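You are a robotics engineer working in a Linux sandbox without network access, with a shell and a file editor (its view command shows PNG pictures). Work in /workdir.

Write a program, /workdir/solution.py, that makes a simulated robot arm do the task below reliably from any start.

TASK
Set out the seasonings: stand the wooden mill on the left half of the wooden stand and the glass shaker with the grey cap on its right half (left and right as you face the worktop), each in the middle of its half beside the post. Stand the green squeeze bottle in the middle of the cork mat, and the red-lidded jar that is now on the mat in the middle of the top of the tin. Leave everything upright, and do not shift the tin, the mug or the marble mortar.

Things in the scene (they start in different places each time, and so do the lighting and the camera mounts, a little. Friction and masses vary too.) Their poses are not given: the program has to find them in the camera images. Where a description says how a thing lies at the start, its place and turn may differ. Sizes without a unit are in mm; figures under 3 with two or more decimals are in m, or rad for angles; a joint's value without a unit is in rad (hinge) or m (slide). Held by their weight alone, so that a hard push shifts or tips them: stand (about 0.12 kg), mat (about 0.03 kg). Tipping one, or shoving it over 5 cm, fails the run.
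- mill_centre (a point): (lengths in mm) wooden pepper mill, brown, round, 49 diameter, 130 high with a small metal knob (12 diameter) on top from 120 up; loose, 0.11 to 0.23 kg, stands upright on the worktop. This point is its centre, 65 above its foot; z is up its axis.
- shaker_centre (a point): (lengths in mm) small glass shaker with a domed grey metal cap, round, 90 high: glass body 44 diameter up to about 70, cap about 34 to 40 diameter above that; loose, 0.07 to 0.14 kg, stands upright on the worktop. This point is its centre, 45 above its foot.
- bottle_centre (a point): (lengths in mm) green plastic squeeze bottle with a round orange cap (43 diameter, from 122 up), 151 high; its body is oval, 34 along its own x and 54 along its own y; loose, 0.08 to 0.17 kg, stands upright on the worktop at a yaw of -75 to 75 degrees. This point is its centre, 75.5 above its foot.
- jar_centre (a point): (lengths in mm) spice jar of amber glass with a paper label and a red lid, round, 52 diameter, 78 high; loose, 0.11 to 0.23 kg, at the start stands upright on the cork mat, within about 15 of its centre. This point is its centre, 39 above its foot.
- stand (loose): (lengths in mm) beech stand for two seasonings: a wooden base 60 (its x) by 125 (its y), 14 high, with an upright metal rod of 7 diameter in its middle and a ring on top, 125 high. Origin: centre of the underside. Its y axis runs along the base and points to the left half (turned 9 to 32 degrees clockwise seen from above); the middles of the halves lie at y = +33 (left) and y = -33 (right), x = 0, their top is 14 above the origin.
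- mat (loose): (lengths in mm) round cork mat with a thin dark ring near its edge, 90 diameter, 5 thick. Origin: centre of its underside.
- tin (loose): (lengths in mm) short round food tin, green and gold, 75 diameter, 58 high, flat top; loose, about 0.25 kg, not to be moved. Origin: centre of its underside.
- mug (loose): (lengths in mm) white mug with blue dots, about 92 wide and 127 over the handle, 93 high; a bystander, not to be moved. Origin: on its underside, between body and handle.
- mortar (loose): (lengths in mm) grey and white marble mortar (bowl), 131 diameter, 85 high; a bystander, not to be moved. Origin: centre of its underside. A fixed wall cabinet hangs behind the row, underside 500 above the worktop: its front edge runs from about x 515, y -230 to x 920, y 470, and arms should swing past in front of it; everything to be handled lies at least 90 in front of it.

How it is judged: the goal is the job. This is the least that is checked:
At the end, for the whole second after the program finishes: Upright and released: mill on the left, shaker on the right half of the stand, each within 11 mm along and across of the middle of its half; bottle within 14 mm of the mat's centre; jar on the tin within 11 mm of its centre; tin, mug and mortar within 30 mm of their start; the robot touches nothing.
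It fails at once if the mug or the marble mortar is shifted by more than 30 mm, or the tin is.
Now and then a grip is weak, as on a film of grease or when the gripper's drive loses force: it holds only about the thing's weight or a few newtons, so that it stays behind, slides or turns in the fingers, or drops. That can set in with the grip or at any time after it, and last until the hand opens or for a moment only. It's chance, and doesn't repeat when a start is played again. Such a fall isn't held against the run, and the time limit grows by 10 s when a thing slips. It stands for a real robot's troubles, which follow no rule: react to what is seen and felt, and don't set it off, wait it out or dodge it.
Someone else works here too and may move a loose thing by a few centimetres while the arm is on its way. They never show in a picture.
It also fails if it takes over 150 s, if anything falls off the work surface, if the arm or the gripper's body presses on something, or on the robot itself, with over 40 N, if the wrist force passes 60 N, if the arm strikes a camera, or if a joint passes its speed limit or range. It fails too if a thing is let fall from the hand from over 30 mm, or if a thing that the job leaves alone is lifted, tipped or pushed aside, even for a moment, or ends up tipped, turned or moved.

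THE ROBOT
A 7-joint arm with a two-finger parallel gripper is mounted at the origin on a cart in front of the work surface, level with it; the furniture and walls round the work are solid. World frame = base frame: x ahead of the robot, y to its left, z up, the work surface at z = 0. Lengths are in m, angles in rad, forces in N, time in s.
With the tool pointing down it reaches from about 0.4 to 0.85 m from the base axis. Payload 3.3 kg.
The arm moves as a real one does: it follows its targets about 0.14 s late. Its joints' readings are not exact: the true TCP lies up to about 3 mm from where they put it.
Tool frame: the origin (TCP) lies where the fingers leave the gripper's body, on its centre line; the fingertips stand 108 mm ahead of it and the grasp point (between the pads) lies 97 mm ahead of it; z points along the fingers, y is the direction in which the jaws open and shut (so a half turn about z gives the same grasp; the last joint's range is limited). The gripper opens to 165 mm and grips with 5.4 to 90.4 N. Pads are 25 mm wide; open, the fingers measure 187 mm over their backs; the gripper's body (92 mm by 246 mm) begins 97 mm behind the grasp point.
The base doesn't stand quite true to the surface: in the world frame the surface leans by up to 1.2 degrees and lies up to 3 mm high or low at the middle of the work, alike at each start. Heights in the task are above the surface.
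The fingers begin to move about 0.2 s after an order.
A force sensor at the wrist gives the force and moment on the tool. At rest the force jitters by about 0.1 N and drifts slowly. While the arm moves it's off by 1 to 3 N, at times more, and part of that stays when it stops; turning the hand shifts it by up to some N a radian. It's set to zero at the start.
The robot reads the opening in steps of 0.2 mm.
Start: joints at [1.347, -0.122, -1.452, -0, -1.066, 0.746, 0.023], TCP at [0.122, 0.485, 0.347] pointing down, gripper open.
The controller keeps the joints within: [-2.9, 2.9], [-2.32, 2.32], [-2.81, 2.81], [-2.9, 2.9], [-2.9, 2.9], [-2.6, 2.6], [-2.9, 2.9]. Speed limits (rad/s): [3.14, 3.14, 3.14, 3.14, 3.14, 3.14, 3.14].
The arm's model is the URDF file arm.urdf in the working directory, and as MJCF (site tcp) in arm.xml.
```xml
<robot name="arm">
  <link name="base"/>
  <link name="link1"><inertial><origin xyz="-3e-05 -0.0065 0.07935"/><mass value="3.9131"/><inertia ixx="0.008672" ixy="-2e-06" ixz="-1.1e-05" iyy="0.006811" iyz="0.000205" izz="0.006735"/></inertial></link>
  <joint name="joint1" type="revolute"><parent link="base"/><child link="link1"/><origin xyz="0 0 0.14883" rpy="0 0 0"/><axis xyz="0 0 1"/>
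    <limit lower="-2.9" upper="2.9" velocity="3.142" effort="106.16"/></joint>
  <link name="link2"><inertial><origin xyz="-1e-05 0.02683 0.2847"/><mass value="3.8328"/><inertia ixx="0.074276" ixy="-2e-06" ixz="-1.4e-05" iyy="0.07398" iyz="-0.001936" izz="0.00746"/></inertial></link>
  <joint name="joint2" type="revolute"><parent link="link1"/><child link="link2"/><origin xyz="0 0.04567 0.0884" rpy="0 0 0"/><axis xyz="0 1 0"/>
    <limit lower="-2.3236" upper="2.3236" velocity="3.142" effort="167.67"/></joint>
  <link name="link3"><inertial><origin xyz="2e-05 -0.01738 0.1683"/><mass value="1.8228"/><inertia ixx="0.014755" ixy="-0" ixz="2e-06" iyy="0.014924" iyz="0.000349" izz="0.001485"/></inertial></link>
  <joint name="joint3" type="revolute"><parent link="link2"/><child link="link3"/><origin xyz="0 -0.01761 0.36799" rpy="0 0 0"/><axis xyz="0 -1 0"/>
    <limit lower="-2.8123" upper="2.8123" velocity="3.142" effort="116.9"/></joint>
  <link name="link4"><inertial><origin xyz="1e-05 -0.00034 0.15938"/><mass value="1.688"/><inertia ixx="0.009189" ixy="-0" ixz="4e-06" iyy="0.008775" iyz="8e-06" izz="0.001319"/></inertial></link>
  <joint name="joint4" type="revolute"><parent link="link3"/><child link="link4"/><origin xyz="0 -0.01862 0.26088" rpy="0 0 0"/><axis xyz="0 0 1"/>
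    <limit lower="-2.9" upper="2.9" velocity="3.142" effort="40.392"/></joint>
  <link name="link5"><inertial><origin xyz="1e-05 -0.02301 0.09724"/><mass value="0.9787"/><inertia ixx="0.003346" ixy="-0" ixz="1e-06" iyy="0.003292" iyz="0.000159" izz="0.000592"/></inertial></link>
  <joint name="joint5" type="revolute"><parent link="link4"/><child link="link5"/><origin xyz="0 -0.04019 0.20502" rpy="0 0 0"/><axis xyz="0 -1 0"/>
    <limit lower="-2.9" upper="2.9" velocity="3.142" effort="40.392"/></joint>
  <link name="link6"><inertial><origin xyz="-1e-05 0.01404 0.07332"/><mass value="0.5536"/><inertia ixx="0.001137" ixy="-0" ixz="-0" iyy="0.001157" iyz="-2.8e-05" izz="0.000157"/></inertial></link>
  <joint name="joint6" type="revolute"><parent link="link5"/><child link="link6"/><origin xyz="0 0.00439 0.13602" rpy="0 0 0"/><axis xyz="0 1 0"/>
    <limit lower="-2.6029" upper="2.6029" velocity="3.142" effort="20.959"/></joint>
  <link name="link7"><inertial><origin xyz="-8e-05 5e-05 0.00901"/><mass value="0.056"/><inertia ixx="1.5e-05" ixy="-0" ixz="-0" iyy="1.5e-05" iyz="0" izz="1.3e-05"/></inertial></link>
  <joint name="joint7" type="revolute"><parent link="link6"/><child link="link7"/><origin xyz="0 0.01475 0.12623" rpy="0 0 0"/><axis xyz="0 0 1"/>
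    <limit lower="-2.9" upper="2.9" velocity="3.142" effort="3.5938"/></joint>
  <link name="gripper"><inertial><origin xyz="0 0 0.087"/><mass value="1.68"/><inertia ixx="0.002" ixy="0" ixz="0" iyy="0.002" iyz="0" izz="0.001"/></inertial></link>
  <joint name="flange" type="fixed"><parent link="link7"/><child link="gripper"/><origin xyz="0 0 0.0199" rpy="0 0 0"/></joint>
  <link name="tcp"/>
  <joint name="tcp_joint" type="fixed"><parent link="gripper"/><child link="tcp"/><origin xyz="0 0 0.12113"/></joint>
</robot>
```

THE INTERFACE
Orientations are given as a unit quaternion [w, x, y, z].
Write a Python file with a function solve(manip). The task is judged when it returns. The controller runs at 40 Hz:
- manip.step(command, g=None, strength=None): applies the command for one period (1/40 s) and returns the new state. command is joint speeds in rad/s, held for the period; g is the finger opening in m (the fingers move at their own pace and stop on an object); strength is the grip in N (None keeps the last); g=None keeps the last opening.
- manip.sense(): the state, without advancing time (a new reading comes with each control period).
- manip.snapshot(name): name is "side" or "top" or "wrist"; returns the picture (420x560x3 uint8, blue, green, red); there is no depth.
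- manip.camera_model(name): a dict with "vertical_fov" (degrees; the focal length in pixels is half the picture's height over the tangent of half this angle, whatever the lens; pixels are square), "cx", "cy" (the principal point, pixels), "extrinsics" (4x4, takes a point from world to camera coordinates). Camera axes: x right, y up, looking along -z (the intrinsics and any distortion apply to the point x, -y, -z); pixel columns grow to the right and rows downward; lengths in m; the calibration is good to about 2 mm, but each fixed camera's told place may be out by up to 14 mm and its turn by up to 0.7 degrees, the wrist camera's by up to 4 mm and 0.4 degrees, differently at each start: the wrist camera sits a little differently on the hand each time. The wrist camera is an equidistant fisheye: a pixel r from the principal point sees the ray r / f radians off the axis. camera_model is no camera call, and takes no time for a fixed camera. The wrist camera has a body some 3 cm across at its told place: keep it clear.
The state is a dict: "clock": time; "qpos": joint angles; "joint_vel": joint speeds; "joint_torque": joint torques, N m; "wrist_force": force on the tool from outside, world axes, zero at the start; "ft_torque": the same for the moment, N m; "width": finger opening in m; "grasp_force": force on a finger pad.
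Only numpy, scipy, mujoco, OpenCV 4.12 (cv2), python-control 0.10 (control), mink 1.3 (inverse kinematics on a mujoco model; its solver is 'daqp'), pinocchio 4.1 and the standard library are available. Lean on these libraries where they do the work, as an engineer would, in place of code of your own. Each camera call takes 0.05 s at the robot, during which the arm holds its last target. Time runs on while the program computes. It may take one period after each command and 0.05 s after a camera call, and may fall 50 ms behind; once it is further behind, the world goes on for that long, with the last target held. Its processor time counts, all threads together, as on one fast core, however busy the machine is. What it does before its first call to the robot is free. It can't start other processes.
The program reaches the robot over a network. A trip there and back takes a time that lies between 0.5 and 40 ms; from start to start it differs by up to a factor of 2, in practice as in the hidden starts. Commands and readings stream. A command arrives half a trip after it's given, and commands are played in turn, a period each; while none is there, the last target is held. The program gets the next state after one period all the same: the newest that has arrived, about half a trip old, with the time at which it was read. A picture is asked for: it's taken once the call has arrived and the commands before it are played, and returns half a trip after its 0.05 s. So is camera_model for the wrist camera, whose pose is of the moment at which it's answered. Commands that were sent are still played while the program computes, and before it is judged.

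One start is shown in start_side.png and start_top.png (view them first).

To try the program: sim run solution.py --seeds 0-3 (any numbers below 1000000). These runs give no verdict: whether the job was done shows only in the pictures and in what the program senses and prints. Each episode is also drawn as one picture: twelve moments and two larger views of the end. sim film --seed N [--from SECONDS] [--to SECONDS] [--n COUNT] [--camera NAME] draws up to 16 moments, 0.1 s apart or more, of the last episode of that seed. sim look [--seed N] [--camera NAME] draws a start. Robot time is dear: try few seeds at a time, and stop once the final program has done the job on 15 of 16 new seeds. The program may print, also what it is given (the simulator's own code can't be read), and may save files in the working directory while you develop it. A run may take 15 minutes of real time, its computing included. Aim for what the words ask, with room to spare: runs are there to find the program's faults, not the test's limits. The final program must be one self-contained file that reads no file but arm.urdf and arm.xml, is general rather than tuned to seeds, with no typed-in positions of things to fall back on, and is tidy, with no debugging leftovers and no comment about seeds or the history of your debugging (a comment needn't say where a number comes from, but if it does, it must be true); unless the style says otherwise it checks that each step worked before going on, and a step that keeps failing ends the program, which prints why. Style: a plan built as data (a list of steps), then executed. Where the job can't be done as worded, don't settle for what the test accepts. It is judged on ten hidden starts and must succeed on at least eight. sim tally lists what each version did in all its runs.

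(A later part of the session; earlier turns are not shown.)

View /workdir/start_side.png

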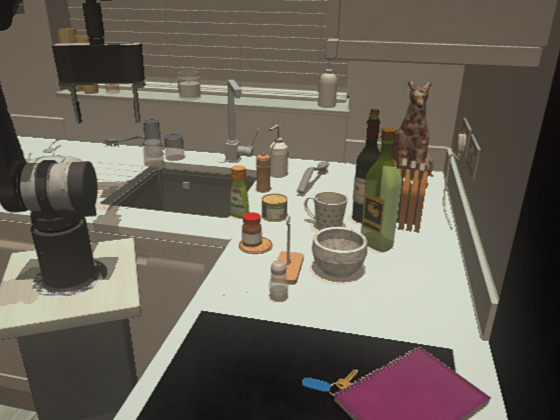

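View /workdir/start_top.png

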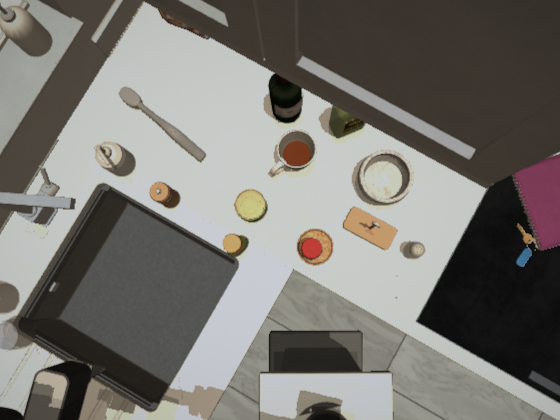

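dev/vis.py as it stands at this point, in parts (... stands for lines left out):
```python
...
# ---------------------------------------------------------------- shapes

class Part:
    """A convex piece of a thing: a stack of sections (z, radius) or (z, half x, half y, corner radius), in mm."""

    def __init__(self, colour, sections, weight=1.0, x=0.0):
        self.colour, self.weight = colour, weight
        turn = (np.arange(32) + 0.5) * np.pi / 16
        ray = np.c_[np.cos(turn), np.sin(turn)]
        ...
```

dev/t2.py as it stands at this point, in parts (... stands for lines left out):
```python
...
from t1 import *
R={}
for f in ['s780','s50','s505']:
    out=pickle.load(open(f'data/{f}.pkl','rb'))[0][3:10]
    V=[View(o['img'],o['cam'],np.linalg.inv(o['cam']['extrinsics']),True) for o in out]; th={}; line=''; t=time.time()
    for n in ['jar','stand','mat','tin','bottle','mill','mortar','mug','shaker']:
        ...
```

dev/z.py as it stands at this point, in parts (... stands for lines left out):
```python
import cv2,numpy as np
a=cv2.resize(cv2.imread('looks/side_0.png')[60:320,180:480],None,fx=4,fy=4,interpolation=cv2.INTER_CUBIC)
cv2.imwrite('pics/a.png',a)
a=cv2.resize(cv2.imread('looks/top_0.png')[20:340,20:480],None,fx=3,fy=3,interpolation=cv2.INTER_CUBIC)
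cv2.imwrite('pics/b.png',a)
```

```bash
cd /workdir; cat > solution.py <<'E'
"""Set out the seasonings.

The wrist camera surveys the worktop, a plan (a list of steps) is built from what it found, and the
plan is executed. Things are carried as low as their surroundings allow, so that one that slips
lands on its foot between the fingers.

Poses are given in the work frame: x into the worktop, y to the left along it, z up from its surface.
A hand pose is (x, y, z, heading, pitch) of the grasp point; the heading is the side the camera is on.
"""
import itertools
from dataclasses import dataclass
from functools import cache

import cv2
import mink
import mujoco
import numpy as np
from scipy.ndimage import gaussian_filter1d, uniform_filter1d
from scipy.optimize import least_squares
from scipy.sparse import csr_matrix
from scipy.sparse.csgraph import dijkstra
from scipy.spatial.transform import Rotation

cv2.setNumThreads(1)


class StepFailed(Exception):
    """A step did not work; it may be tried again."""


# ------------------------------------------------------------------ geometry

def transform(position=(0, 0, 0), yaw=0.0, pitch=0.0):
    cy, sy, cp, sp = np.cos(yaw), np.sin(yaw), np.cos(pitch), np.sin(pitch)
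    pose = np.eye(4)
    pose[:3, :3] = [[cy * cp, -sy, cy * sp], [sy * cp, cy, sy * sp], [-sp, 0, cp]]
    pose[:3, 3] = position
    return pose


def displacement(six):
    pose = transform(six[:3])
    pose[:3, :3] = Rotation.from_rotvec(six[3:]).as_matrix()
    return pose


def apply(pose, points):
    return np.asarray(points) @ pose[:3, :3].T + pose[:3, 3]


def yaw_of(pose):
    return np.arctan2(pose[1, 0], pose[0, 0])


def direction(angle):
    return np.array([np.cos(angle), np.sin(angle)])


def wrap(angle, period=2 * np.pi):
    return (angle + period / 2) % period - period / 2


def ramp(value, low, high):
    return np.clip((value - low) / (high - low), 0, 1)


def box(x0, x1, y0, y1):
    return np.array([(x0, y0), (x1, y0), (x1, y1), (x0, y1)])


def disc(x, y, radius):
    return (x, y) + radius * direction(np.arange(16) * np.pi / 8).T


def hand_pose(xy, z, heading, pitch=0.0):
    return np.array([*xy, z, heading, pitch])


def hand_frame(hand):
    return transform(hand[:3], hand[3], hand[4])


# ------------------------------------------------------------------ the kitchen, the things and the hand

# The worktop runs along the wall cabinet's edge; its slight lean was measured with the wrist camera.
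WORKTOP_YAW = np.arctan2(0.470 + 0.230, 0.920 - 0.515) - np.pi / 2
WORK_IN_WORLD = displacement([0, 0, -0.0007, 0.0055, 0.002, 0]) @ transform(yaw=WORKTOP_YAW)
WORLD_IN_WORK = np.linalg.inv(WORK_IN_WORLD)

# Fixed furniture, measured in the camera pictures: the worktop's outline, and (outline, height) to keep clear of.
WORKTOP = np.array([(0.305, -0.25), (0.305, 0.265), (0.1, 0.265), (0.1, 0.385), (0.26, 0.385), (0.26, 0.86),
                    (0.8, 0.86), (0.8, -0.25)])
FURNITURE = [
    (np.array([(0.42, 0.59), (0.455, 0.59), (0.505, 0.86), (0.46, 0.86)]), 0.035),   # washing-up brush
    (disc(0.33, 0.76, 0.042), 0.185),                                                # soap dispenser
    (box(0.15, 0.23, 0.69, 0.86), 0.32),                                             # tap
    (box(0.61, 0.8, 0.43, 0.53), 0.32),                                              # wine bottle
    (box(0.64, 0.8, 0.26, 0.43), 0.32),                                              # oil bottle
]
WRIST_X_LIMIT = 0.485       # keeps the raised wrist in front of the wall cabinet


class Part:
    """A convex piece of a thing: a stack of sections (z, radius) or (z, half x, half y, corner radius), in mm.

    The outline of a part with a colour is looked for in pictures; the others only hide and obstruct.
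    """

    def __init__(self, colour, sections, weight=1.0, x=0.0):
        self.colour, self.weight = colour, weight
        ray = direction((np.arange(32) + 0.5) * np.pi / 16).T
        rings = []
        for z, *size in sections:
            a, b, c = size if len(size) == 3 else size * 3
            xy = np.sign(ray) * (a - c, b - c) + c * ray + (x, 0)
            rings.append(np.c_[xy, np.full(len(xy), z)])
        self.points = np.vstack(rings) / 1000


SHAPES = {
    "jar": [Part(None, [(0, 26), (50, 26), (62, 22)]),
            Part("red", [(63, 23), (77, 23)])],
    "stand": [Part("wood", [(0, 30, 62.5, 9), (14, 30, 62.5, 9)]),
              Part(None, [(14, 3.5), (114, 3.5)]),
              Part(None, [(114, 3, 4, 3), (125, 3, 11, 3), (137, 3, 4, 3)])],
    "mat": [Part("wood", [(0, 45), (5, 45)])],
    "tin": [Part(None, [(0, 37.5), (53, 37.5)]),
            Part("gold", [(54, 38), (58, 37.5)])],
    "mill": [Part("wood", [(0, 24), (10, 24), (55, 20.5)], 0.6),
             Part("wood", [(55, 20.5), (85, 24), (108, 24), (120, 21)]),
             Part("grey", [(121, 6), (126, 6), (130, 4)], 0.5)],
    "bottle": [Part("green", [(0, 15, 25, 13), (20, 17, 27, 15), (60, 17, 26, 15), (95, 16, 22, 14),
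                              (122, 15, 17, 14)], 0.7),
               Part("orange", [(122, 21.5), (138, 21.5), (151, 20.5)])],
    "mortar": [Part("white", [(0, 42), (30, 60), (55, 65.5), (78, 62)]),
               Part("white", [(80, 54), (83, 54)])],
    "mug": [Part("white", [(89, 44), (92, 44)]),
            Part("white", [(58, 17, 6, 4), (80, 13, 6, 4)], 0.5, x=61),
            Part(None, [(0, 36), (30, 42)])],
    "shaker": [Part("glass", [(0, 20), (30, 21.5), (67, 17)], 0.35),
               Part("glass", [(67, 17.5), (78, 17), (88, 9), (90, 3)])],
}
BYSTANDERS = ("mug", "mortar")
SUPPORT_TOP = {"stand": 0.014, "mat": 0.005, "tin": 0.058}
# Yaws to try when a thing that isn't round is first looked for.
YAWS = {"stand": np.arange(-0.6, 0.61, 0.2), "bottle": np.arange(3) * np.pi / 3, "mug": [np.pi]}


@dataclass(frozen=True)
class Load:
    """A thing to be carried."""
    width: float        # between the pads
    radius: float
    height: float
    grip: float         # height of the grasp point above its foot


LOADS = {"mill": Load(0.049, 0.0245, 0.130, 0.062), "shaker": Load(0.044, 0.022, 0.090, 0.040),
         "bottle": Load(0.043, 0.028, 0.151, 0.098), "jar": Load(0.052, 0.026, 0.078, 0.036)}

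BODY_ABOVE, TIP_BELOW = 0.097, 0.011        # from the grasp point
TCP_IN_HAND = transform((0, 0, BODY_ABOVE), pitch=np.pi)
BODY = box(-0.046, 0.046, -0.123, 0.123)
FINGER_HALF_WIDTH, FINGER_THICKNESS = 0.0125, 0.011
GRIP_FORCE = 20.0
TRAVEL_Z = 0.2              # grasp point height at which the empty hand clears every loose thing
HOVER = 0.012               # gap under a carried thing


def finger_outlines(opening):
    inner, outer = opening / 2, opening / 2 + FINGER_THICKNESS
    return [box(-FINGER_HALF_WIDTH, FINGER_HALF_WIDTH, side * inner, side * outer) for side in (1, -1)]


# ------------------------------------------------------------------ seeing

# What the gripper's body and its bracket hide in the wrist picture.
HAND_IN_PICTURE = np.array([(0, 272), (264, 272), (264, 176), (408, 176), (408, 270), (560, 265), (560, 420),
                            (0, 420)], np.int32)
CHROMA_EDGE = np.array([2.0, 18.0, 18.0], np.float32)
LIGHT_EDGE = np.array([22.0, 0.0, 0.0], np.float32)
GOOD_FIT = 0.4


def sample(image, pixels):
    return cv2.remap(image, np.ascontiguousarray(pixels, np.float32), None, cv2.INTER_LINEAR)


def covered(polygons, margin):
    mask = np.zeros((420, 560), np.uint8)
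    for polygon in polygons:
        corners = np.round(polygon).astype(np.int32)
        cv2.fillPoly(mask, [corners], 255)
        cv2.polylines(mask, [corners], True, 255, margin)
    return mask


class Camera:
    """The fisheye wrist camera at one pose."""

    def __init__(self, model, pose, hand, opening):
        self.pose = pose
        self.centre = np.array([model["cx"], model["cy"]])
        self.focal = 210 / np.tan(np.radians(model["vertical_fov"]) / 2)
        fingers = [np.array([(x, y, z) for x, y in outline for z in (-TIP_BELOW, BODY_ABOVE)])
                   for outline in finger_outlines(opening)]
        hidden = [self.project(self.outline(apply(hand, finger))) for finger in fingers]
        self.clear = np.zeros((420, 560), np.uint8)
        self.clear[3:-3, 3:-3] = 255
        self.clear &= ~(covered(hidden, 14) | covered([HAND_IN_PICTURE], 1))

    def rays(self, points):
        return (points - self.pose[:3, 3]) @ self.pose[:3, :3] * (1, -1, -1)

    def project(self, points):
        ray = self.rays(points)
        off_axis = np.hypot(ray[..., 0], ray[..., 1]) + 1e-9
        scale = self.focal * np.arctan2(off_axis, ray[..., 2]) / off_axis
        return self.centre + ray[..., :2] * scale[..., None]

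    def outline(self, points, count=48):
        """Evenly spaced points in space on the silhouette of a convex body."""
        ray = self.rays(points)
        flat = (ray[:, :2] / np.maximum(ray[:, 2:], 0.01)).astype(np.float32)
        hull = cv2.convexHull(flat, returnPoints=False)[:, 0]
        hull = np.r_[hull, hull[0]]
        along = np.r_[0, np.cumsum(np.linalg.norm(np.diff(flat[hull], axis=0), axis=1))]
        at = np.arange(count) * along[-1] / count
        return np.stack([np.interp(at, along, axis) for axis in points[hull].T], 1)

    def silhouettes(self, poses):
        """(distance, part, outline in space, outline in pixels) of each part of the given things."""
        result = []
        for name, pose in poses.items():
            for part in SHAPES[name]:
                points = apply(pose, part.points)
                outline = self.outline(points)
                result.append((np.linalg.norm(points.mean(0) - self.pose[:3, 3]), part, outline, self.project(outline)))
        return result

    def share_in_sight(self, name, poses):
        hiders = [pixels for *_, pixels in self.silhouettes(without(poses, name))]
        own = [pixels for _, part, _, pixels in self.silhouettes({name: poses[name]}) if part.colour]
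        return np.mean(sample(self.clear & ~covered(hiders, 5), np.array(own)) == 255)


class View(Camera):
    """A picture reduced to colour classes and edges. Log colour ratios make both blind to shadows."""

    def __init__(self, picture, *camera):
        super().__init__(*camera)
        image = cv2.GaussianBlur(picture.astype(np.float32), (0, 0), 0.7)
        few = image[:270:4, ::4].reshape(-1, 3)
        white = np.median(few[few.sum(1) >= np.percentile(few.sum(1), 85)], axis=0)
        blue, green, red = cv2.split(cv2.log(image / white + np.float32(0.06)))
        light, u, v = (blue + green + red) / 3, red - green, green - blue
        warm, is_red = ramp(v, 0.10, 0.19), ramp(u - v, 0.2, 0.4)
        plain = (1 - ramp(np.abs(u) + np.abs(v), 0.14, 0.3)) * ramp(light, -1.7, -1.3)
        self.colours = {
            "red": is_red,
            "wood": warm * ramp(u - 0.3 * v, 0.0, 0.06) * (1 - is_red),
            "orange": warm * ramp(u, 0.03, 0.1) * (1 - is_red),
            "gold": warm * (1 - ramp(u - 0.45 * v, 0.0, 0.08)) * ramp(u, -0.15, -0.06),
            "green": ramp(v - 3 * u, 0.05, 0.25),
            "grey": 1 - ramp(u + v, 0.25, 0.45),
            "glass": plain * (1 - 0.7 * ramp(light, -0.12, -0.02)),
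            "white": plain,
        }
        sharp = cv2.merge([light, u, v])
        soft = 1.8 * cv2.GaussianBlur(sharp, (0, 0), 2.0)
        self.slopes = [[cv2.Sobel(features, cv2.CV_32F, *order, scale=1 / 8) for order in ((1, 0), (0, 1))]
                       for features in (sharp, soft)]

    def evidence(self, name, pose, shifts, hiders, coarse):
        """How well a thing's outline fits at each shift: (summed fit, share of the outline in sight)."""
        own = self.silhouettes({name: pose})
        fit, seen = np.zeros(len(shifts)), np.zeros(len(shifts))
        total = sum(part.weight for part in SHAPES[name] if part.colour)
        for distance, part, outline, pixels in own:
            if part.colour is None:
                continue
            in_front = [p for d, other, _, p in own
                        if other is not part and (d < distance or other.colour == part.colour == "wood")]
            bare = sample(covered(in_front, 1), pixels[None])[0] == 0
            if not bare.any():
                continue
            tangent = (np.roll(pixels, -1, 0) - np.roll(pixels, 1, 0))[bare].astype(np.float32)
            tangent /= np.linalg.norm(tangent, axis=1, keepdims=True) + 1e-9
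            inward = pixels.mean(0) - pixels[bare]
            depth = np.linalg.norm(inward, axis=1, keepdims=True)
            plain = part.colour in ("glass", "white")
            # A colour edge against the bright worktop shows about a pixel inside the true outline.
            at = self.project(outline[bare] + shifts[:, None]) + (0 if plain else 0.9) * inward / depth
            visible = sample(self.clear & ~covered([p for d, _, _, p in hiders if d < distance], 5), at) == 255
            if not visible.any():
                continue
            dx, dy = (sample(slope, at) * (LIGHT_EDGE if plain else CHROMA_EDGE) for slope in self.slopes[coarse])
            across = np.linalg.norm(dx * tangent[:, 1:] - dy * tangent[:, :1], axis=2)
            along = np.linalg.norm(dx * tangent[:, :1] + dy * tangent[:, 1:], axis=2)
            edge = np.maximum(across - 1.2 * along, 0)
            colour = sample(self.colours[part.colour], at + inward * np.minimum(0.5, 3.5 / depth))
            share = part.weight / total / len(pixels)
            fit += share * (visible * edge / (edge + 0.6) * (0.1 + 0.9 * colour)).sum(1)
            seen += share * visible.sum(1)
        return fit, seen


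@dataclass
class Fit:
    pose: np.ndarray
    score: float
    seen: float


def without(poses, name):
    return {other: pose for other, pose in poses.items() if other != name}


class Finder:
    """Fits one thing's shape to a set of views, given where the other things are."""

    def __init__(self, name, views, poses):
        self.name = name
        self.views = [(view, view.silhouettes(without(poses, name))) for view in views]

    def scan(self, pose, span, step, turns=(0.0,)):
        """The best pose on a grid of shifts and turns about the given one."""
        axis = np.arange(-round(span / step), round(span / step) + 1) * step
        shifts = np.array([(x, y, 0) for x in axis for y in axis])
        fits = []
        for turn in turns:
            trial = transform(pose[:3, 3], turn) @ transform(-pose[:3, 3]) @ pose
            fit, seen = np.sum([view.evidence(self.name, trial, shifts, hiders, step > 0.0025)
                                for view, hiders in self.views], axis=0)
            score = fit / (seen + 0.1 + 0.05 * len(self.views))
            best = score.argmax()
            fits.append(Fit(transform(shifts[best]) @ trial, score[best], seen[best]))
        return max(fits, key=lambda f: f.score)

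    def refine(self, pose, span=0.004):
        """The best pose within span of the given one, from coarse to fine."""
        turn = {"stand": 0.05, "bottle": 0.3, "mug": 0.25}.get(self.name, 0.0)
        steps = np.arange(-2, 3) if turn else np.zeros(1)
        if span > 0.005:
            pose = self.scan(pose, span, 0.004, steps * 2 * turn).pose
        pose = self.scan(pose, 0.0045, 0.0015, steps * turn).pose
        return self.scan(pose, 0.0015, 0.0005, steps * turn / 3)

    def search(self, x_range, y_range, z=0.0):
        """The best pose anywhere in a stretch of the worktop."""
        tile = 0.048
        fits = [self.scan(transform((x, y, z)), tile, 0.006, YAWS.get(self.name, [0.0]))
                for x in np.arange(x_range[0] + tile, x_range[1], 2 * tile)
                for y in np.arange(y_range[0] + tile, y_range[1], 2 * tile)]
        likeliest = sorted(fits, key=lambda f: -f.score)[:2]
        return max((self.refine(f.pose, 0.012) for f in likeliest), key=lambda f: f.score)


def calibrate_mount(views, poses):
    """The correction to the camera's told place on the hand that makes the views agree on where things are."""
    names = [name for name in poses if name not in BYSTANDERS]
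    marks = np.array([apply(poses[name], np.vstack([p.points for p in SHAPES[name] if p.colour]).mean(0))
                      for name in names])
    sightings = []
    for view, (k, name) in itertools.product(views, enumerate(names)):
        fit = Finder(name, [view], poses).refine(poses[name], 0.008)
        if fit.seen > 0.5 and fit.score > GOOD_FIT:
            sightings.append((view, k, view.project(marks[k] + fit.pose[:3, 3] - poses[name][:3, 3])))

    def residuals(x):
        points = marks + np.c_[x[6:].reshape(-1, 2), np.zeros(len(marks))]
        undo = np.linalg.inv(displacement(x[:6]))
        errors = [view.project(apply(view.pose @ undo @ np.linalg.inv(view.pose), points[k])) - pixel
                  for view, k, pixel in sightings]
        return np.r_[np.ravel(errors), x[:3] / 0.003, x[3:6] / 0.005, x[6:] / 0.05]

    return displacement(least_squares(residuals, np.zeros(6 + 2 * len(names)), loss="soft_l1", x_scale=1e-3).x[:6])


# ------------------------------------------------------------------ finding room

CELL, MAP_ORIGIN, MAP_SHAPE = 0.004, np.array([0.1, -0.25]), (176, 278)
SIDE_GAP, TOP_GAP = 0.006, 0.008


def cell_of(xy):
    return np.round((xy - MAP_ORIGIN) / CELL).astype(int)


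def paint(image, cells, value):
    cv2.fillPoly(image, [np.round(cells[:, ::-1] * 16).astype(np.int32)], value, shift=4)


def footprint(outlines, headings=(0.0,), margin=SIDE_GAP):
    """The cells that outlines in the hand's frame cover, about the centre of a square mask."""
    reach = int(np.ceil((np.linalg.norm(np.vstack(outlines), axis=1).max() + margin) / CELL))
    mask = np.zeros((2 * reach + 1,) * 2, np.uint8)
    for heading, outline in itertools.product(headings, outlines):
        grown = (outline[:, None] + disc(0, 0, margin)).reshape(-1, 2) @ transform(yaw=heading)[:2, :2].T
        paint(mask, cv2.convexHull(grown.astype(np.float32))[:, 0] / CELL + reach, 1)
    return mask


@cache
def edge_distance():
    inside = np.zeros(MAP_SHAPE, np.uint8)
    paint(inside, (WORKTOP - MAP_ORIGIN) / CELL, 1)
    return cv2.distanceTransform(inside, cv2.DIST_L2, 5) * CELL


class HeightMap:
    """The height of whatever stands on each cell of the worktop."""

    def __init__(self, poses):
        blocks = list(FURNITURE)
        for name, pose in poses.items():
            for part in SHAPES[name]:
                points = apply(pose, part.points).astype(np.float32)
                blocks.append((cv2.convexHull(points[:, :2].copy())[:, 0], float(points[:, 2].max())))
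        self.heights = np.zeros(MAP_SHAPE, np.float32)
        for outline, height in sorted(blocks, key=lambda block: block[1]):
            paint(self.heights, (outline - MAP_ORIGIN) / CELL, height)

    def under(self, xy, mask):
        cells = np.clip(np.argwhere(mask) - len(mask) // 2 + cell_of(xy), 0, np.array(MAP_SHAPE) - 1)
        return self.heights[cells[:, 0], cells[:, 1]].max()

    def lowest_hand(self, xy, heading, opening):
        """The lowest grasp point height for the empty hand at one place, with room to close."""
        jaws = np.vstack(finger_outlines(opening))
        return max(self.under(xy, footprint([BODY], [heading])) + TOP_GAP - BODY_ABOVE,
                   self.under(xy, footprint([jaws], [heading])) + TOP_GAP + TIP_BELOW)

    def spare_opening(self, xy, z, heading, width):
        """How much wider than a thing the jaws can open there; 0 if the hand doesn't fit at all."""
        return next((spare for spare in (0.06, 0.04, 0.026, 0.014)
                     if self.lowest_hand(xy, heading, width + spare) <= z), 0.0)


class Routes:
    """The safest ways to carry a thing: low, and away from the worktop's edge."""

    def __init__(self, height_map, load, grip, headings):
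        sweep = np.linspace(*headings, 2 + int(abs(headings[1] - headings[0]) / 0.15))

        def highest(outlines, turns):
            return cv2.dilate(height_map.heights, footprint(outlines, turns))

        self.below = highest([disc(0, 0, load.radius)], [0.0])
        self.floor = np.maximum.reduce([self.below + HOVER + grip,
                                        highest(finger_outlines(load.width), sweep) + TOP_GAP + TIP_BELOW,
                                        highest([BODY], sweep) + TOP_GAP - BODY_ABOVE])
        foot = cv2.dilate(self.floor, np.ones((3, 3), np.uint8)) - grip
        high = ramp(foot, 0.025, 0.06)
        risk = (1 + 3 * high + 2 * cv2.GaussianBlur(high, (0, 0), 2.5) + 8 * ramp(edge_distance(), 0.045, 0.015)
                + 1000 * (foot > 0.2) + 100 * (np.arange(MAP_SHAPE[0])[:, None] > cell_of(WRIST_X_LIMIT)[0]))
        index = np.arange(risk.size).reshape(MAP_SHAPE)
        inner = index[2:-2, 2:-2].ravel()
        moves = np.array([(0, 1), (1, 0), (1, 1), (1, -1), (1, 2), (2, 1), (1, -2), (2, -1)])
        a, b = np.broadcast_arrays(inner, inner + (moves @ (MAP_SHAPE[1], 1))[:, None])
        risk, foot = risk.ravel(), foot.ravel()
        cost = np.hypot(*moves.T)[:, None] * CELL * (risk[a] + risk[b]) / 2 + 2 * np.abs(foot[a] - foot[b])
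        self.graph = csr_matrix((cost.ravel(), (a.ravel(), b.ravel())), shape=(risk.size,) * 2)

    def spread(self, xy):
        """The cost of the best way from xy to each cell, and the cell before it on that way."""
        source = np.ravel_multi_index(cell_of(xy), MAP_SHAPE)
        cost, before = dijkstra(self.graph, directed=False, indices=source, return_predecessors=True)
        return cost.reshape(MAP_SHAPE), before

    def path(self, start, goal, heading):
        """Hand poses from the hand pose start to just clear of what lies under goal."""
        before = self.spread(goal)[1]
        nodes = [np.ravel_multi_index(cell_of(start[:2]), MAP_SHAPE)]
        while before[nodes[-1]] >= 0:
            nodes.append(before[nodes[-1]])
        xy = np.c_[np.unravel_index(nodes, MAP_SHAPE)] * CELL + MAP_ORIGIN
        xy = np.vstack([start[:2], xy[1:-1], goal])
        xy = np.vstack([start[:2], gaussian_filter1d(xy, 1.5, axis=0, mode="nearest")[1:-1], goal])
        along = np.r_[0, np.cumsum(np.linalg.norm(np.diff(xy, axis=0), axis=1))]
        floor = self.floor[tuple(cell_of(xy).T)]
        z = (floor - 1.5 * np.maximum(np.abs(along - along[:, None]) - 0.006, 0)).max(1)
        headings = start[3] + (heading - start[3]) * along / max(along[-1], 1e-6)
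        return np.c_[xy, z, headings, np.zeros(len(z))]


# ------------------------------------------------------------------ the arm

PERIOD = 1 / 40


class Arm:
    """Moves the hand along paths in the work frame, and works the gripper."""

    def __init__(self, manip):
        self.manip = manip
        model = mujoco.MjModel.from_xml_path("arm.xml")
        self.target, self.measured = mink.Configuration(model), mink.Configuration(model)
        self.reach = mink.FrameTask("tcp", "site", position_cost=1.0, orientation_cost=0.5, lm_damping=1e-3)
        self.posture = mink.PostureTask(model, cost=np.array([0, 2, 2, 20, 2, 2, 0]) * 1e-3, gain=0.05)
        self.limits = [mink.ConfigurationLimit(model, min_distance_from_limits=0.04),
                       mink.VelocityLimit(model, {f"joint{i}": 2.4 for i in range(1, 8)})]
        self.state = manip.sense()
        self.target.update(self.state["qpos"])
        self.posture.set_target(self.state["qpos"])
        self.trim = np.zeros(7)
        self.opening = self.state["width"]
        frame = self.frame()
        self.hand = hand_pose(frame[:2, 3], frame[2, 3], yaw_of(frame))

    def frame(self):
        """The hand's frame by the joints' readings."""
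        self.measured.update(self.state["qpos"])
        tcp = self.measured.get_transform_frame_to_world("tcp", "site").as_matrix()
        return WORLD_IN_WORK @ tcp @ np.linalg.inv(TCP_IN_HAND)

    def tick(self, hand):
        self.reach.set_target(mink.SE3.from_matrix(WORK_IN_WORLD @ hand_frame(hand) @ TCP_IN_HAND))
        speeds = mink.solve_ik(self.target, [self.reach, self.posture], PERIOD, "daqp", limits=self.limits)
        self.target.integrate_inplace(speeds, PERIOD)
        correction = 0.2 * self.trim
        self.trim -= correction
        self.state = self.manip.step(speeds + correction / PERIOD, self.opening, GRIP_FORCE)
        self.hand = hand

    def follow(self, poses, speed=0.3, stop=None):
        """Go through hand poses with rounded corners. Returns False if stop() ended the move early."""
        poses = np.vstack([self.hand, *poses])
        steps = np.diff(poses, axis=0)
        times = np.maximum(np.linalg.norm(steps[:, :3], axis=1) / speed, np.abs(steps[:, 3:]).max(1) / 1.5)
        times = np.r_[0, np.cumsum(times)]
        blend = 3 if speed < 0.05 else 5 if speed < 0.2 else 9
        ticks = np.arange(1 - blend, times[-1] / PERIOD + blend) * PERIOD
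        path = np.stack([np.interp(ticks, times, axis) for axis in poses.T], 1)
        for _ in range(2):
            path = uniform_filter1d(path, blend, axis=0, mode="nearest")
        for hand in path:
            self.tick(hand)
            if stop and stop():
                return False
        return True

    def wait(self, seconds):
        for _ in range(round(seconds / PERIOD)):
            self.tick(self.hand)

    def settle(self):
        """Let the arm come to rest, and start taking out what the joints fall short of their targets."""
        self.wait(0.3)
        self.trim = np.clip(0.7 * (self.target.q - self.state["qpos"]), -0.004, 0.004)

    def back_off(self, rise=0.0):
        """Bring the target back to where the hand really is."""
        self.follow([np.r_[self.frame()[:3, 3] + (0, 0, rise), self.hand[3:]]], speed=0.15)

    def lift_force(self):
        """The vertical force on the resting hand."""
        readings = []
        for _ in range(6):
            self.tick(self.hand)
            readings.append(self.state["wrist_force"][2])
        return np.mean(readings)

    def bump(self, vertical=7.0, sideways=16.0):
        """A test for a force on the hand beyond the present one."""
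        rest = self.state["wrist_force"].copy()

        def test():
            force = self.state["wrist_force"] - rest
            return force[2] > vertical or np.hypot(*force[:2]) > sideways
        return test

    def move(self, poses, speed=0.3):
        """Follow a path on which nothing should be touched."""
        if not self.follow(poses, speed, self.bump()):
            self.back_off(0.005)
            raise StepFailed("the hand touched something on its way")

    def set_jaws(self, opening):
        """Open or close until the fingers come to rest."""
        self.opening = opening
        self.wait(0.3)
        widths = []
        while len(widths) < 4 or (np.ptp(widths[-4:]) > 0.0005 and len(widths) < 60):
            self.tick(self.hand)
            widths.append(self.state["width"])


def wrist_can_turn(xy, heading):
    """Whether the last joint's range allows this heading there."""
    return abs(np.arctan2(xy[1], xy[0]) - heading) < 2.7


# ------------------------------------------------------------------ the job

@dataclass(frozen=True)
class Place:
    """Stand a thing on a support, at y along the support's own y axis."""
    thing: str
    support: str
    y: float = 0.0

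    def spot(self, poses, outward=0.0):
        return apply(poses[self.support], (0, self.y + np.sign(self.y) * outward, SUPPORT_TOP[self.support]))

    def __str__(self):
        return f"stand the {self.thing} on the {self.support}"


# The mill stands a little outside the middle of its half, where its head clears the ring on the post.
JOB = (Place("shaker", "stand", -0.033), Place("mill", "stand", 0.036), Place("jar", "tin"), Place("bottle", "mat"))
PLACED_WITHIN = 0.006
POST_DETOUR = 0.016         # a thing comes to the stand this much further from the post, then slides in
SURVEY = [hand_pose((0.38, 0.43), 0.25, 1.5), hand_pose((0.32, 0.42), 0.26, 0.0), hand_pose((0.43, 0.24), 0.26, 0.0),
          hand_pose((0.42, 0.36), 0.24, -1.5), hand_pose((0.43, 0.15), 0.24, -1.5)]
ROW_X, BACK_X, ROW_Y = (0.24, 0.52), (0.47, 0.66), (-0.06, 0.7)


@dataclass
class Grip:
    """How a thing is to be taken and set down."""
    height: float
    take_heading: float
    leave_heading: float
    cost: float


def choose_grip(place, poses, hand_heading=None):
    """The grip height and hand headings that leave most room at both ends with least turning."""
    load, start, goal = LOADS[place.thing], poses[place.thing][:3, 3], place.spot(poses)
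    room = HeightMap(without(poses, place.thing))
    anywhere = np.radians(np.arange(-105, 106, 15))
    leave = anywhere
    if place.support == "stand":
        across = wrap(yaw_of(poses["stand"]), np.pi) + np.array([-np.pi / 2, np.pi / 2])
        leave = (across[:, None] + np.radians([0, -15, 15])).ravel()
    take = np.unique(np.r_[anywhere, leave])

    def crowding(point, height, headings, wanted):
        spare = np.array([room.spare_opening(point[:2], point[2] + height, h, load.width) for h in headings])
        reachable = np.array([wrist_can_turn(point, h) for h in headings])
        return 2 * ramp(spare, wanted, 0.0) + 20 * (spare == 0) + 100 * ~reachable

    take_cost = 0.1 * np.abs(take)
    if place.thing == "bottle":
        askew = np.abs(wrap(take - np.pi / 2 - yaw_of(poses["bottle"]), np.pi))
        take_cost = take_cost + 6 * ramp(askew, 0.2, 1.0)
    if hand_heading is not None:
        take_cost = take_cost + 0.2 * np.abs(take - hand_heading)
    leave_cost = 0.25 * (1 - direction(leave).T @ (goal - start)[:2] / max(np.linalg.norm(goal - start), 0.1))
    grips = []
    for extra in (0.0, 0.012, 0.024):
        height = load.grip + extra
        cost = ((take_cost + crowding(start, height, take, 0.06))[:, None] + 60 * extra
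                + leave_cost + crowding(goal, height, leave, 0.026) + np.abs(take[:, None] - leave))
        i, j = np.unravel_index(cost.argmin(), cost.shape)
        grips.append(Grip(height, take[i], leave[j], cost[i, j]))
        if cost[i, j] < 60 * (extra + 0.012):
            break
    return min(grips, key=lambda grip: grip.cost)


def best_order(poses):
    """The order of the job's places with the lowest carrying, the jar leaving the mat before the bottle comes."""
    @cache
    def cost(place, done):
        now = {**poses, **{p.thing: transform(p.spot(poses)) for p in done}}
        grip = choose_grip(place, now)
        routes = Routes(HeightMap(without(now, place.thing)), LOADS[place.thing], grip.height,
                        (grip.take_heading, grip.leave_heading))
        way = routes.spread(now[place.thing][:2, 3])[0][tuple(cell_of(place.spot(now, POST_DETOUR)[:2]))]
        return way + 0.1 * grip.cost

    orders = [order for order in itertools.permutations(JOB)
              if [p.thing for p in order].index("jar") < [p.thing for p in order].index("bottle")]
    return min(orders, key=lambda order: sum(cost(p, frozenset(order[:i])) for i, p in enumerate(order)))


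class Robot:
    """The skills that the plan's steps call on, and what is known of the scene."""

    def __init__(self, manip):
        self.manip, self.arm = manip, Arm(manip)
        self.model = manip.camera_model("wrist")
        self.told_mount = np.linalg.inv(self.model["extrinsics"] @ WORK_IN_WORLD @ self.arm.frame())
        self.mount_error = np.eye(4)
        self.poses = {}
        self.held, self.grip = None, None
        self.held_width = self.empty_force = self.weight = 0.0

    def say(self, text):
        print(f"{self.arm.state['clock']:5.1f} s  {text}")

    # -- looking

    def picture(self):
        self.arm.settle()
        picture = self.manip.snapshot("wrist")
        self.arm.state = self.manip.sense()
        hand = self.arm.frame()
        return View(picture, self.model, hand @ self.told_mount @ self.mount_error, hand, self.arm.state["width"])

    def survey(self):
        """Find every thing, and calibrate the camera's mount on them."""
        self.rise()
        self.arm.opening = 0.02
        views = []
        for hand in SURVEY:
            self.arm.move([hand], speed=0.4)
            views.append(self.picture())
        self.poses = {}
        for name in SHAPES:
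            z = SUPPORT_TOP["mat"] if name == "jar" else 0.0
            fit = Finder(name, views, self.poses).search(BACK_X if name in BYSTANDERS else ROW_X, ROW_Y, z)
            if fit.score < 0.6 * GOOD_FIT:
                raise StepFailed(f"the {name} was not found")
            self.poses[name] = fit.pose
        error = calibrate_mount(views, self.poses)
        self.mount_error = self.mount_error @ error
        for view in views:
            view.pose = view.pose @ error
        for name in SHAPES:
            self.record(name, Finder(name, views, self.poses).refine(self.poses[name]).pose)

    def support_height(self, xy):
        """The height of the support that a thing standing at xy rests on."""
        for name, top in SUPPORT_TOP.items():
            outline = cv2.convexHull(apply(self.poses[name], SHAPES[name][0].points)[:, :2].astype(np.float32))
            if cv2.pointPolygonTest(outline, (float(xy[0]), float(xy[1])), False) > 0:
                return top
        return 0.0

    def record(self, name, pose):
        yaw = wrap(yaw_of(pose), np.pi) if name == "stand" else yaw_of(pose)
        self.poses[name] = transform((*pose[:2, 3], self.support_height(pose[:2, 3]) if name in LOADS else 0.0), yaw)

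    def look(self, *wanted):
        """Measure the wanted things anew, and follow any other that has moved. Returns those not found."""
        view, missing = self.picture(), []
        if self.held:
            self.poses[self.held] = self.arm.frame() @ transform((0, 0, -self.grip.height))
        for name in sorted(without(self.poses, self.held), key=lambda n: n not in wanted):
            finder, known = Finder(name, [view], self.poses), self.poses[name]
            fit = finder.refine(known) if name in wanted else finder.scan(known, 0.0045, 0.0015)
            if name not in wanted and (fit.seen < 0.4 or fit.score > 0.7 * GOOD_FIT):
                continue
            if fit.score < 1.2 * GOOD_FIT:
                elsewhere = finder.refine(known, 0.064)
                if elsewhere.score > max(fit.score + 0.1, GOOD_FIT):
                    fit = elsewhere
            if fit.score > 0.8 * GOOD_FIT:
                moved = np.linalg.norm(fit.pose[:2, 3] - known[:2, 3])
                if moved > 0.01:
                    self.say(f"the {name} is {1000 * moved:.0f} mm from where it was expected")
                self.record(name, fit.pose)
            elif name in wanted:
                missing.append(name)
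        return missing

    def rise(self):
        if self.arm.hand[2] < TRAVEL_Z - 0.001:
            self.arm.move([hand_pose(self.arm.hand[:2], TRAVEL_Z, self.arm.hand[3])])

    def look_down_on(self, xy, heading, *wanted):
        """Bring the camera over a place and look; try from another side before giving up."""
        for turn in (heading, 0.0 if abs(heading) > 0.6 else 1.2):
            over = xy - 0.08 * direction(turn)
            over[0] = min(over[0], WRIST_X_LIMIT)
            up = hand_pose(self.arm.hand[:2], max(self.arm.hand[2], TRAVEL_Z), self.arm.hand[3])
            self.rise()
            self.arm.move([up, hand_pose(over, TRAVEL_Z, turn)])
            missing = self.look(*wanted)
            if not missing:
                return
        raise StepFailed(f"the {missing[0]} is not standing where it was")

    # -- handling

    def take(self, place):
        """Grip a thing and lift it just clear."""
        name, load, arm = place.thing, LOADS[place.thing], self.arm
        heading = choose_grip(place, self.poses, arm.hand[3]).take_heading
        self.look_down_on(self.poses[name][:2, 3], heading, name)
        for _ in range(3):
            self.grip = choose_grip(place, self.poses, arm.hand[3])
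            heading, foot = self.grip.take_heading, self.poses[name][:3, 3].copy()
            room, z = HeightMap(without(self.poses, name)), foot[2] + self.grip.height
            spare = room.spare_opening(foot[:2], z, heading, load.width)
            if not spare:
                raise StepFailed(f"there is no room for the fingers round the {name}")
            arm.opening = load.width + spare
            # A last look from just behind it, the fingers already down as far as there is room.
            behind = foot[:2] - 0.06 * direction(heading)
            low = max(z, *(room.lowest_hand(xy, heading, arm.opening + 0.01) + 0.004
                           for xy in np.linspace(behind, foot[:2], 6)[:-1]))
            arm.move([hand_pose(behind, TRAVEL_Z, heading)])
            arm.move([hand_pose(behind, low, heading)], speed=0.2)
            if self.look(name):
                raise StepFailed(f"the {name} is not in front of the fingers")
            if np.linalg.norm(self.poses[name][:3, 3] - foot) < 0.006:
                break
            self.rise()
        else:
            raise StepFailed(f"the {name} does not stay in one place")
        xy = self.poses[name][:2, 3]
        arm.move([hand_pose(xy, low, heading)], speed=0.15)
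        if low > z + 0.0005:
            arm.move([hand_pose(xy, z, heading)], speed=0.1)
        arm.wait(0.15)
        self.empty_force = arm.lift_force()
        arm.set_jaws(0.0)
        self.held, self.held_width = name, arm.state["width"]
        if abs(self.held_width - load.width) > 0.006:
            self.release()
            raise StepFailed(f"the fingers closed to {1000 * self.held_width:.0f} mm on the {name}")
        arm.move([hand_pose(xy, z + HOVER, heading)], speed=0.06)
        arm.settle()
        self.weight = self.empty_force - arm.lift_force()
        if self.weight < 0.35:
            raise StepFailed(f"the {name} stayed behind")

    def grip_lost(self):
        state = self.arm.state
        return abs(state["width"] - self.held_width) > 0.004 or state["grasp_force"] < 0.4 * GRIP_FORCE

    def routes(self, heading):
        return Routes(HeightMap(without(self.poses, self.held)), LOADS[self.held], self.grip.height,
                      (self.arm.hand[3], heading))

    def carry(self, path):
        bump = self.arm.bump()
        if not self.arm.follow(path, 0.16, lambda: self.grip_lost() or bump()):
            lost = self.grip_lost()
            self.arm.back_off()
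            raise StepFailed(f"the {self.held} slipped" if lost else f"the {self.held} touched something on its way")

    def lookout(self, place, routes):
        """A point on the way, late but cheap to reach, from which the support is in sight."""
        goal, heading = place.spot(self.poses, POST_DETOUR)[:2], self.grip.leave_heading
        cost = routes.spread(self.arm.hand[:2])[0] + 1.5 * routes.spread(goal)[0]
        centre = self.poses[place.support][:2, 3]
        points = [xy for radius in (0.07, 0.095, 0.12, 0.15) for xy in disc(*centre, radius)]
        points.sort(key=lambda xy: cost[tuple(cell_of(xy))])
        for xy in points:
            hand = hand_frame(hand_pose(xy, routes.floor[tuple(cell_of(xy))], heading))
            camera = Camera(self.model, hand @ self.told_mount, hand, self.held_width)
            poses = {**self.poses, self.held: hand @ transform((0, 0, -self.grip.height))}
            if camera.share_in_sight(place.support, poses) > 0.55:
                return xy
        raise StepFailed(f"the {place.support} cannot be seen with the {self.held} in hand")

    def bring(self, place):
        """Carry the held thing to hover over its spot, measuring the support again on the way."""
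        heading = self.grip.leave_heading
        routes = self.routes(heading)
        self.carry(routes.path(self.arm.hand, self.lookout(place, routes), heading))
        yaw = yaw_of(self.poses[place.support])
        if self.look(place.support):
            raise StepFailed(f"the {place.support} is not where it was")
        if self.empty_force - self.arm.lift_force() < 0.3 * self.weight:
            raise StepFailed(f"the {self.held} no longer hangs in the fingers")
        if place.support == "stand":
            heading += yaw_of(self.poses["stand"]) - yaw
        spot = place.spot(self.poses)
        z = spot[2] + self.grip.height + HOVER
        near = place.spot(self.poses, POST_DETOUR)[:2]
        self.carry(self.routes(heading).path(self.arm.hand, near, heading))
        if self.arm.hand[2] > z + 0.002:
            self.carry([hand_pose(near, z, heading)])
        if place.y:
            self.arm.move([hand_pose(spot[:2], z, heading)], speed=0.04)

    def lower(self):
        """Lower the held thing until it rests on what is under it."""
        arm = self.arm
        arm.settle()
        z = self.support_height(arm.hand[:2]) + self.grip.height - 0.004
        if not arm.follow([hand_pose(arm.hand[:2], z, arm.hand[3])], 0.018, arm.bump(vertical=self.weight + 1.5)):
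            arm.back_off()

    def release(self):
        arm, name = self.arm, self.held
        self.record(name, transform(arm.frame()[:3, 3], arm.hand[3] + np.pi / 2))
        self.held = None
        room = HeightMap(without(self.poses, name))
        spare = room.spare_opening(arm.hand[:2], arm.hand[2], arm.hand[3], LOADS[name].width)
        arm.set_jaws(max(LOADS[name].width, arm.state["width"]) + np.clip(spare, 0.012, 0.04))
        self.rise()

    def free_hand(self):
        """After a failure: stand whatever is still held on the nearest level place, and let go."""
        if self.held and self.arm.state["width"] > 0.6 * self.held_width:
            routes = self.routes(self.arm.hand[3])
            here = tuple(cell_of(self.arm.hand[:2]))
            if routes.below[here] > self.support_height(self.arm.hand[:2]) + 0.006 or edge_distance()[here] < 0.015:
                level = (routes.below == 0) & (routes.floor < self.grip.height + 2 * HOVER) & (edge_distance() > 0.035)
                cost = np.where(level, routes.spread(self.arm.hand[:2])[0], np.inf)
                xy = np.array(np.unravel_index(cost.argmin(), MAP_SHAPE)) * CELL + MAP_ORIGIN
                self.arm.follow(routes.path(self.arm.hand, xy, self.arm.hand[3]), 0.16, self.arm.bump())
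            self.lower()
        if self.held:
            self.release()
        self.rise()

    # -- the plan's steps

    def offset(self, place):
        return np.linalg.norm(self.poses[place.thing][:3, 3] - place.spot(self.poses))

    def inspect(self, place):
        """Look at a thing on its support; returns how far it is from its spot."""
        heading = self.arm.hand[3] if wrist_can_turn(place.spot(self.poses), self.arm.hand[3]) else 0.0
        self.look_down_on(self.poses[place.thing][:2, 3], heading, place.thing, place.support)
        return self.offset(place)

    def ensure(self, place):
        """Bring a thing to its spot unless it is seen to be there."""
        if self.offset(place) < 2 * PLACED_WITHIN and self.inspect(place) < PLACED_WITHIN:
            return
        self.take(place)
        self.bring(place)
        self.lower()
        self.release()
        offset = self.inspect(place)
        if offset > PLACED_WITHIN:
            raise StepFailed(f"the {place.thing} stands {1000 * offset:.0f} mm from its spot")
        self.say(f"the {place.thing} stands {1000 * offset:.1f} mm from its spot")


@dataclass
class Step:
    """One entry of the plan: a skill of the robot's, which checks its own result, and its arguments."""
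    title: str
    skill: callable
    arguments: tuple = ()
    tries: int = 4


def build_plan(poses):
    order = best_order(poses)
    return ([Step(str(place), Robot.ensure, (place,)) for place in order]
            + [Step(f"check the {place.thing}", Robot.ensure, (place,)) for place in reversed(order[:-1])])


def execute(robot, plan):
    """Run the steps in turn; returns False if one keeps failing."""
    for step in plan:
        robot.say(step.title)
        for _ in range(step.tries):
            try:
                robot.free_hand()
                step.skill(robot, *step.arguments)
                break
            except StepFailed as failure:
                reason = failure
                robot.say(f"failed: {reason}")
        else:
            robot.say(f"giving up: could not {step.title}, because {reason}")
            return False
    return True


def solve(manip):
    robot = Robot(manip)
    if execute(robot, [Step("survey the worktop", Robot.survey, tries=2)]) and execute(robot, build_plan(robot.poses)):
        robot.say("done")
    execute(robot, [Step("leave the hand clear", Robot.free_hand, tries=2)])
E
cat > dev/tail.py <<'E'


# ---- development recorder (not part of the solution)
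import pickle, zlib, traceback, time
_solve = solve
class _Rec:
    def __init__(s, m): s.m = m; s.log = []; s.pics = []; s.robot = None
    def step(s, c, g=None, f=None):
        st = s.m.step(c, g, f); r = s.robot
        s.log.append(dict(st, g=g, hand=None if r is None else r.arm.hand, held=None if r is None else r.held)); return st
    def sense(s): return s.m.sense()
    def camera_model(s, n): return s.m.camera_model(n)
    def snapshot(s, n):
        im = s.m.snapshot(n); s.last = im; return im
def solve(manip):
    rec = _Rec(manip); oi, op, ol, os_ = Robot.__init__, Robot.picture, Robot.look, Robot.say
    said = []
    def init(self, m): oi(self, m); rec.robot = self
    def picture(self):
        v = op(self); rec.pics.append(dict(img=rec.last, pose=v.pose.copy(), hand=self.arm.frame(), width=self.arm.state['width'], t=self.arm.state['clock'], before=dict(self.poses), held=self.held, wanted=())); return v
    def look(self, *w):
        r = ol(self, *w); rec.pics[-1].update(after=dict(self.poses), wanted=w, missing=r); return r
    def say(self, t): said.append((self.arm.state['clock'], t)); os_(self, t)
    Robot.__init__, Robot.picture, Robot.look, Robot.say = init, picture, look, say
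    globals().get('_hook', lambda r: None)(rec)
    try: _solve(rec)
    except Exception: print(traceback.format_exc())
    finally:
        key = zlib.crc32(manip.camera_model('top')['extrinsics'].tobytes()) % 100000
        print('rec', key)
        pickle.dump(dict(log=rec.log, pics=rec.pics, said=said, model=rec.robot.model, mount=rec.robot.mount_error, poses=rec.robot.poses), open(f'data/r{key}.pkl', 'wb'))
E
cat > dev/off.py <<'E'
import sys,pickle,time;sys.path.insert(0,'.')
from solution import *
np.set_printoptions(precision=3,suppress=True,linewidth=170)
def plot(poses):
    now=dict(poses); ims=[]; t=time.time(); order=best_order(poses); t=time.time()-t
    for p in order:
        g=choose_grip(p,now); hm=HeightMap(without(now,p.thing)); r=Routes(hm,LOADS[p.thing],g.height,(g.take_heading,g.leave_heading))
        path=r.path(hand_pose(now[p.thing][:2,3],0,g.take_heading),p.spot(now,POST_DETOUR)[:2],g.leave_heading)
        im=cv2.cvtColor((255-np.clip((hm.heights>0)*40+hm.heights*1100+(edge_distance()==0)*60+((r.floor-g.height)>.035)*15,0,255)).astype(np.uint8),8)
        im=cv2.resize(im,None,fx=2,fy=2,interpolation=0)
        for q in path: k=ramp(q[2]-g.height,.02,.1); cv2.circle(im,tuple(map(int,(q[1::-1]-MAP_ORIGIN[::-1])/CELL*2)),2,(0,200*(1-k),255*k),-1)
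        im=im[::-1,::-1][70:310,30:500].copy()
        cv2.putText(im,f'{p.thing} g{g.height*1e3:.0f} {np.degrees(g.take_heading):.0f}>{np.degrees(g.leave_heading):.0f} c{g.cost:.1f} z{(path[:,2].max()-g.height)*1e3:.0f} {t:.1f}s',(5,230),0,.55,(255,0,0));ims.append(im)
        now[p.thing]=transform(p.spot(now))
    return np.hstack(ims)
if __name__=='__main__':
  rows=[]
  for f in ['s780','s50','s505']:
    out=pickle.load(open(f'data/{f}.pkl','rb'))[0]; out=[out[i] for i in (3,4,5,6,9)]
    mount=np.array([[0,.9747,.2237,.0742],[-1,0,0,.0145],[0,-.2236,.9747,.1983],[0,0,0,1]]); t=time.time()
    V=[]
    for o in out:
        c=WORLD_IN_WORK@np.linalg.inv(o['cam']['extrinsics']); V.append(View(o['img'],o['cam'],c,c@np.linalg.inv(mount),.165))
    print(time.time()-t);P={}
    for n in SHAPES:
        r=Finder(n,V,P).search(BACK_X if n in BYSTANDERS else ROW_X,ROW_Y,.005*(n=='jar')); P[n]=r.pose; print(n,r.pose[:2,3],round(yaw_of(r.pose),2),round(r.score,2),round(time.time()-t,1))
    print(calibrate_mount(V,P)[:3,3]*1e3,time.time()-t)
    rows.append(plot(P))
  cv2.imwrite('pics/a.png',np.vstack(rows))
E
OMP_NUM_THREADS=1 python dev/off.py
```

View /workdir/pics/a.png

```text
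0.07997989654541016
jar [0.432 0.48 ] 0.0 0.81 0.3
stand [0.41  0.174] -0.32 0.64 2.1
mat [0.421 0.479] 0.0 0.65 2.4
tin [0.382 0.363] 0.0 0.6 2.6
mill [0.283 0.4  ] 0.0 0.5 3.2
bottle [0.423 0.033] 1.35 0.58 4.5
mortar [0.567 0.233] 0.0 0.49 4.8
mug [0.535 0.38 ] -2.89 0.48 5.3
shaker [0.349 0.589] 0.0 0.6 5.8
[-0.504  0.611 -0.835] 6.050487041473389
0.04523015022277832
jar [0.443 0.517] 0.0 0.74 0.3
stand [0.398 0.365] 0.05 0.61 1.9
mat [0.435 0.516] 0.0 0.65 2.2
tin [0.436 0.208] 0.0 0.57 2.4
mill [0.328 0.531] 0.0 0.53 3.0
bottle [0.522 0.019] -0.2 0.44 4.2
mortar [0.579 0.231] 0.0 0.51 4.5
mug [0.539 0.363] -2.64 0.46 5.0
shaker [0.286 0.399] 0.0 0.46 5.4
[ 2.037  0.303 -0.59 ] 5.701909303665161
0.05275225639343262
jar [0.467 0.121] 0.0 0.8 0.3
stand [0.443 0.483] -0.3 0.66 2.0
mat [0.468 0.123] 0.0 0.67 2.2
tin [0.403 0.257] 0.0 0.62 2.5
mill [0.436 0.003] 0.0 0.54 3.0
bottle [0.34  0.376] -0.7 0.6 4.2
mortar [0.584 0.218] 0.0 0.59 4.6
mug [0.524 0.384] -2.56 0.5 5.0
shaker [0.377 0.598] 0.0 0.58 5.4
[0.081 0.94  1.091] 5.728012323379517
```

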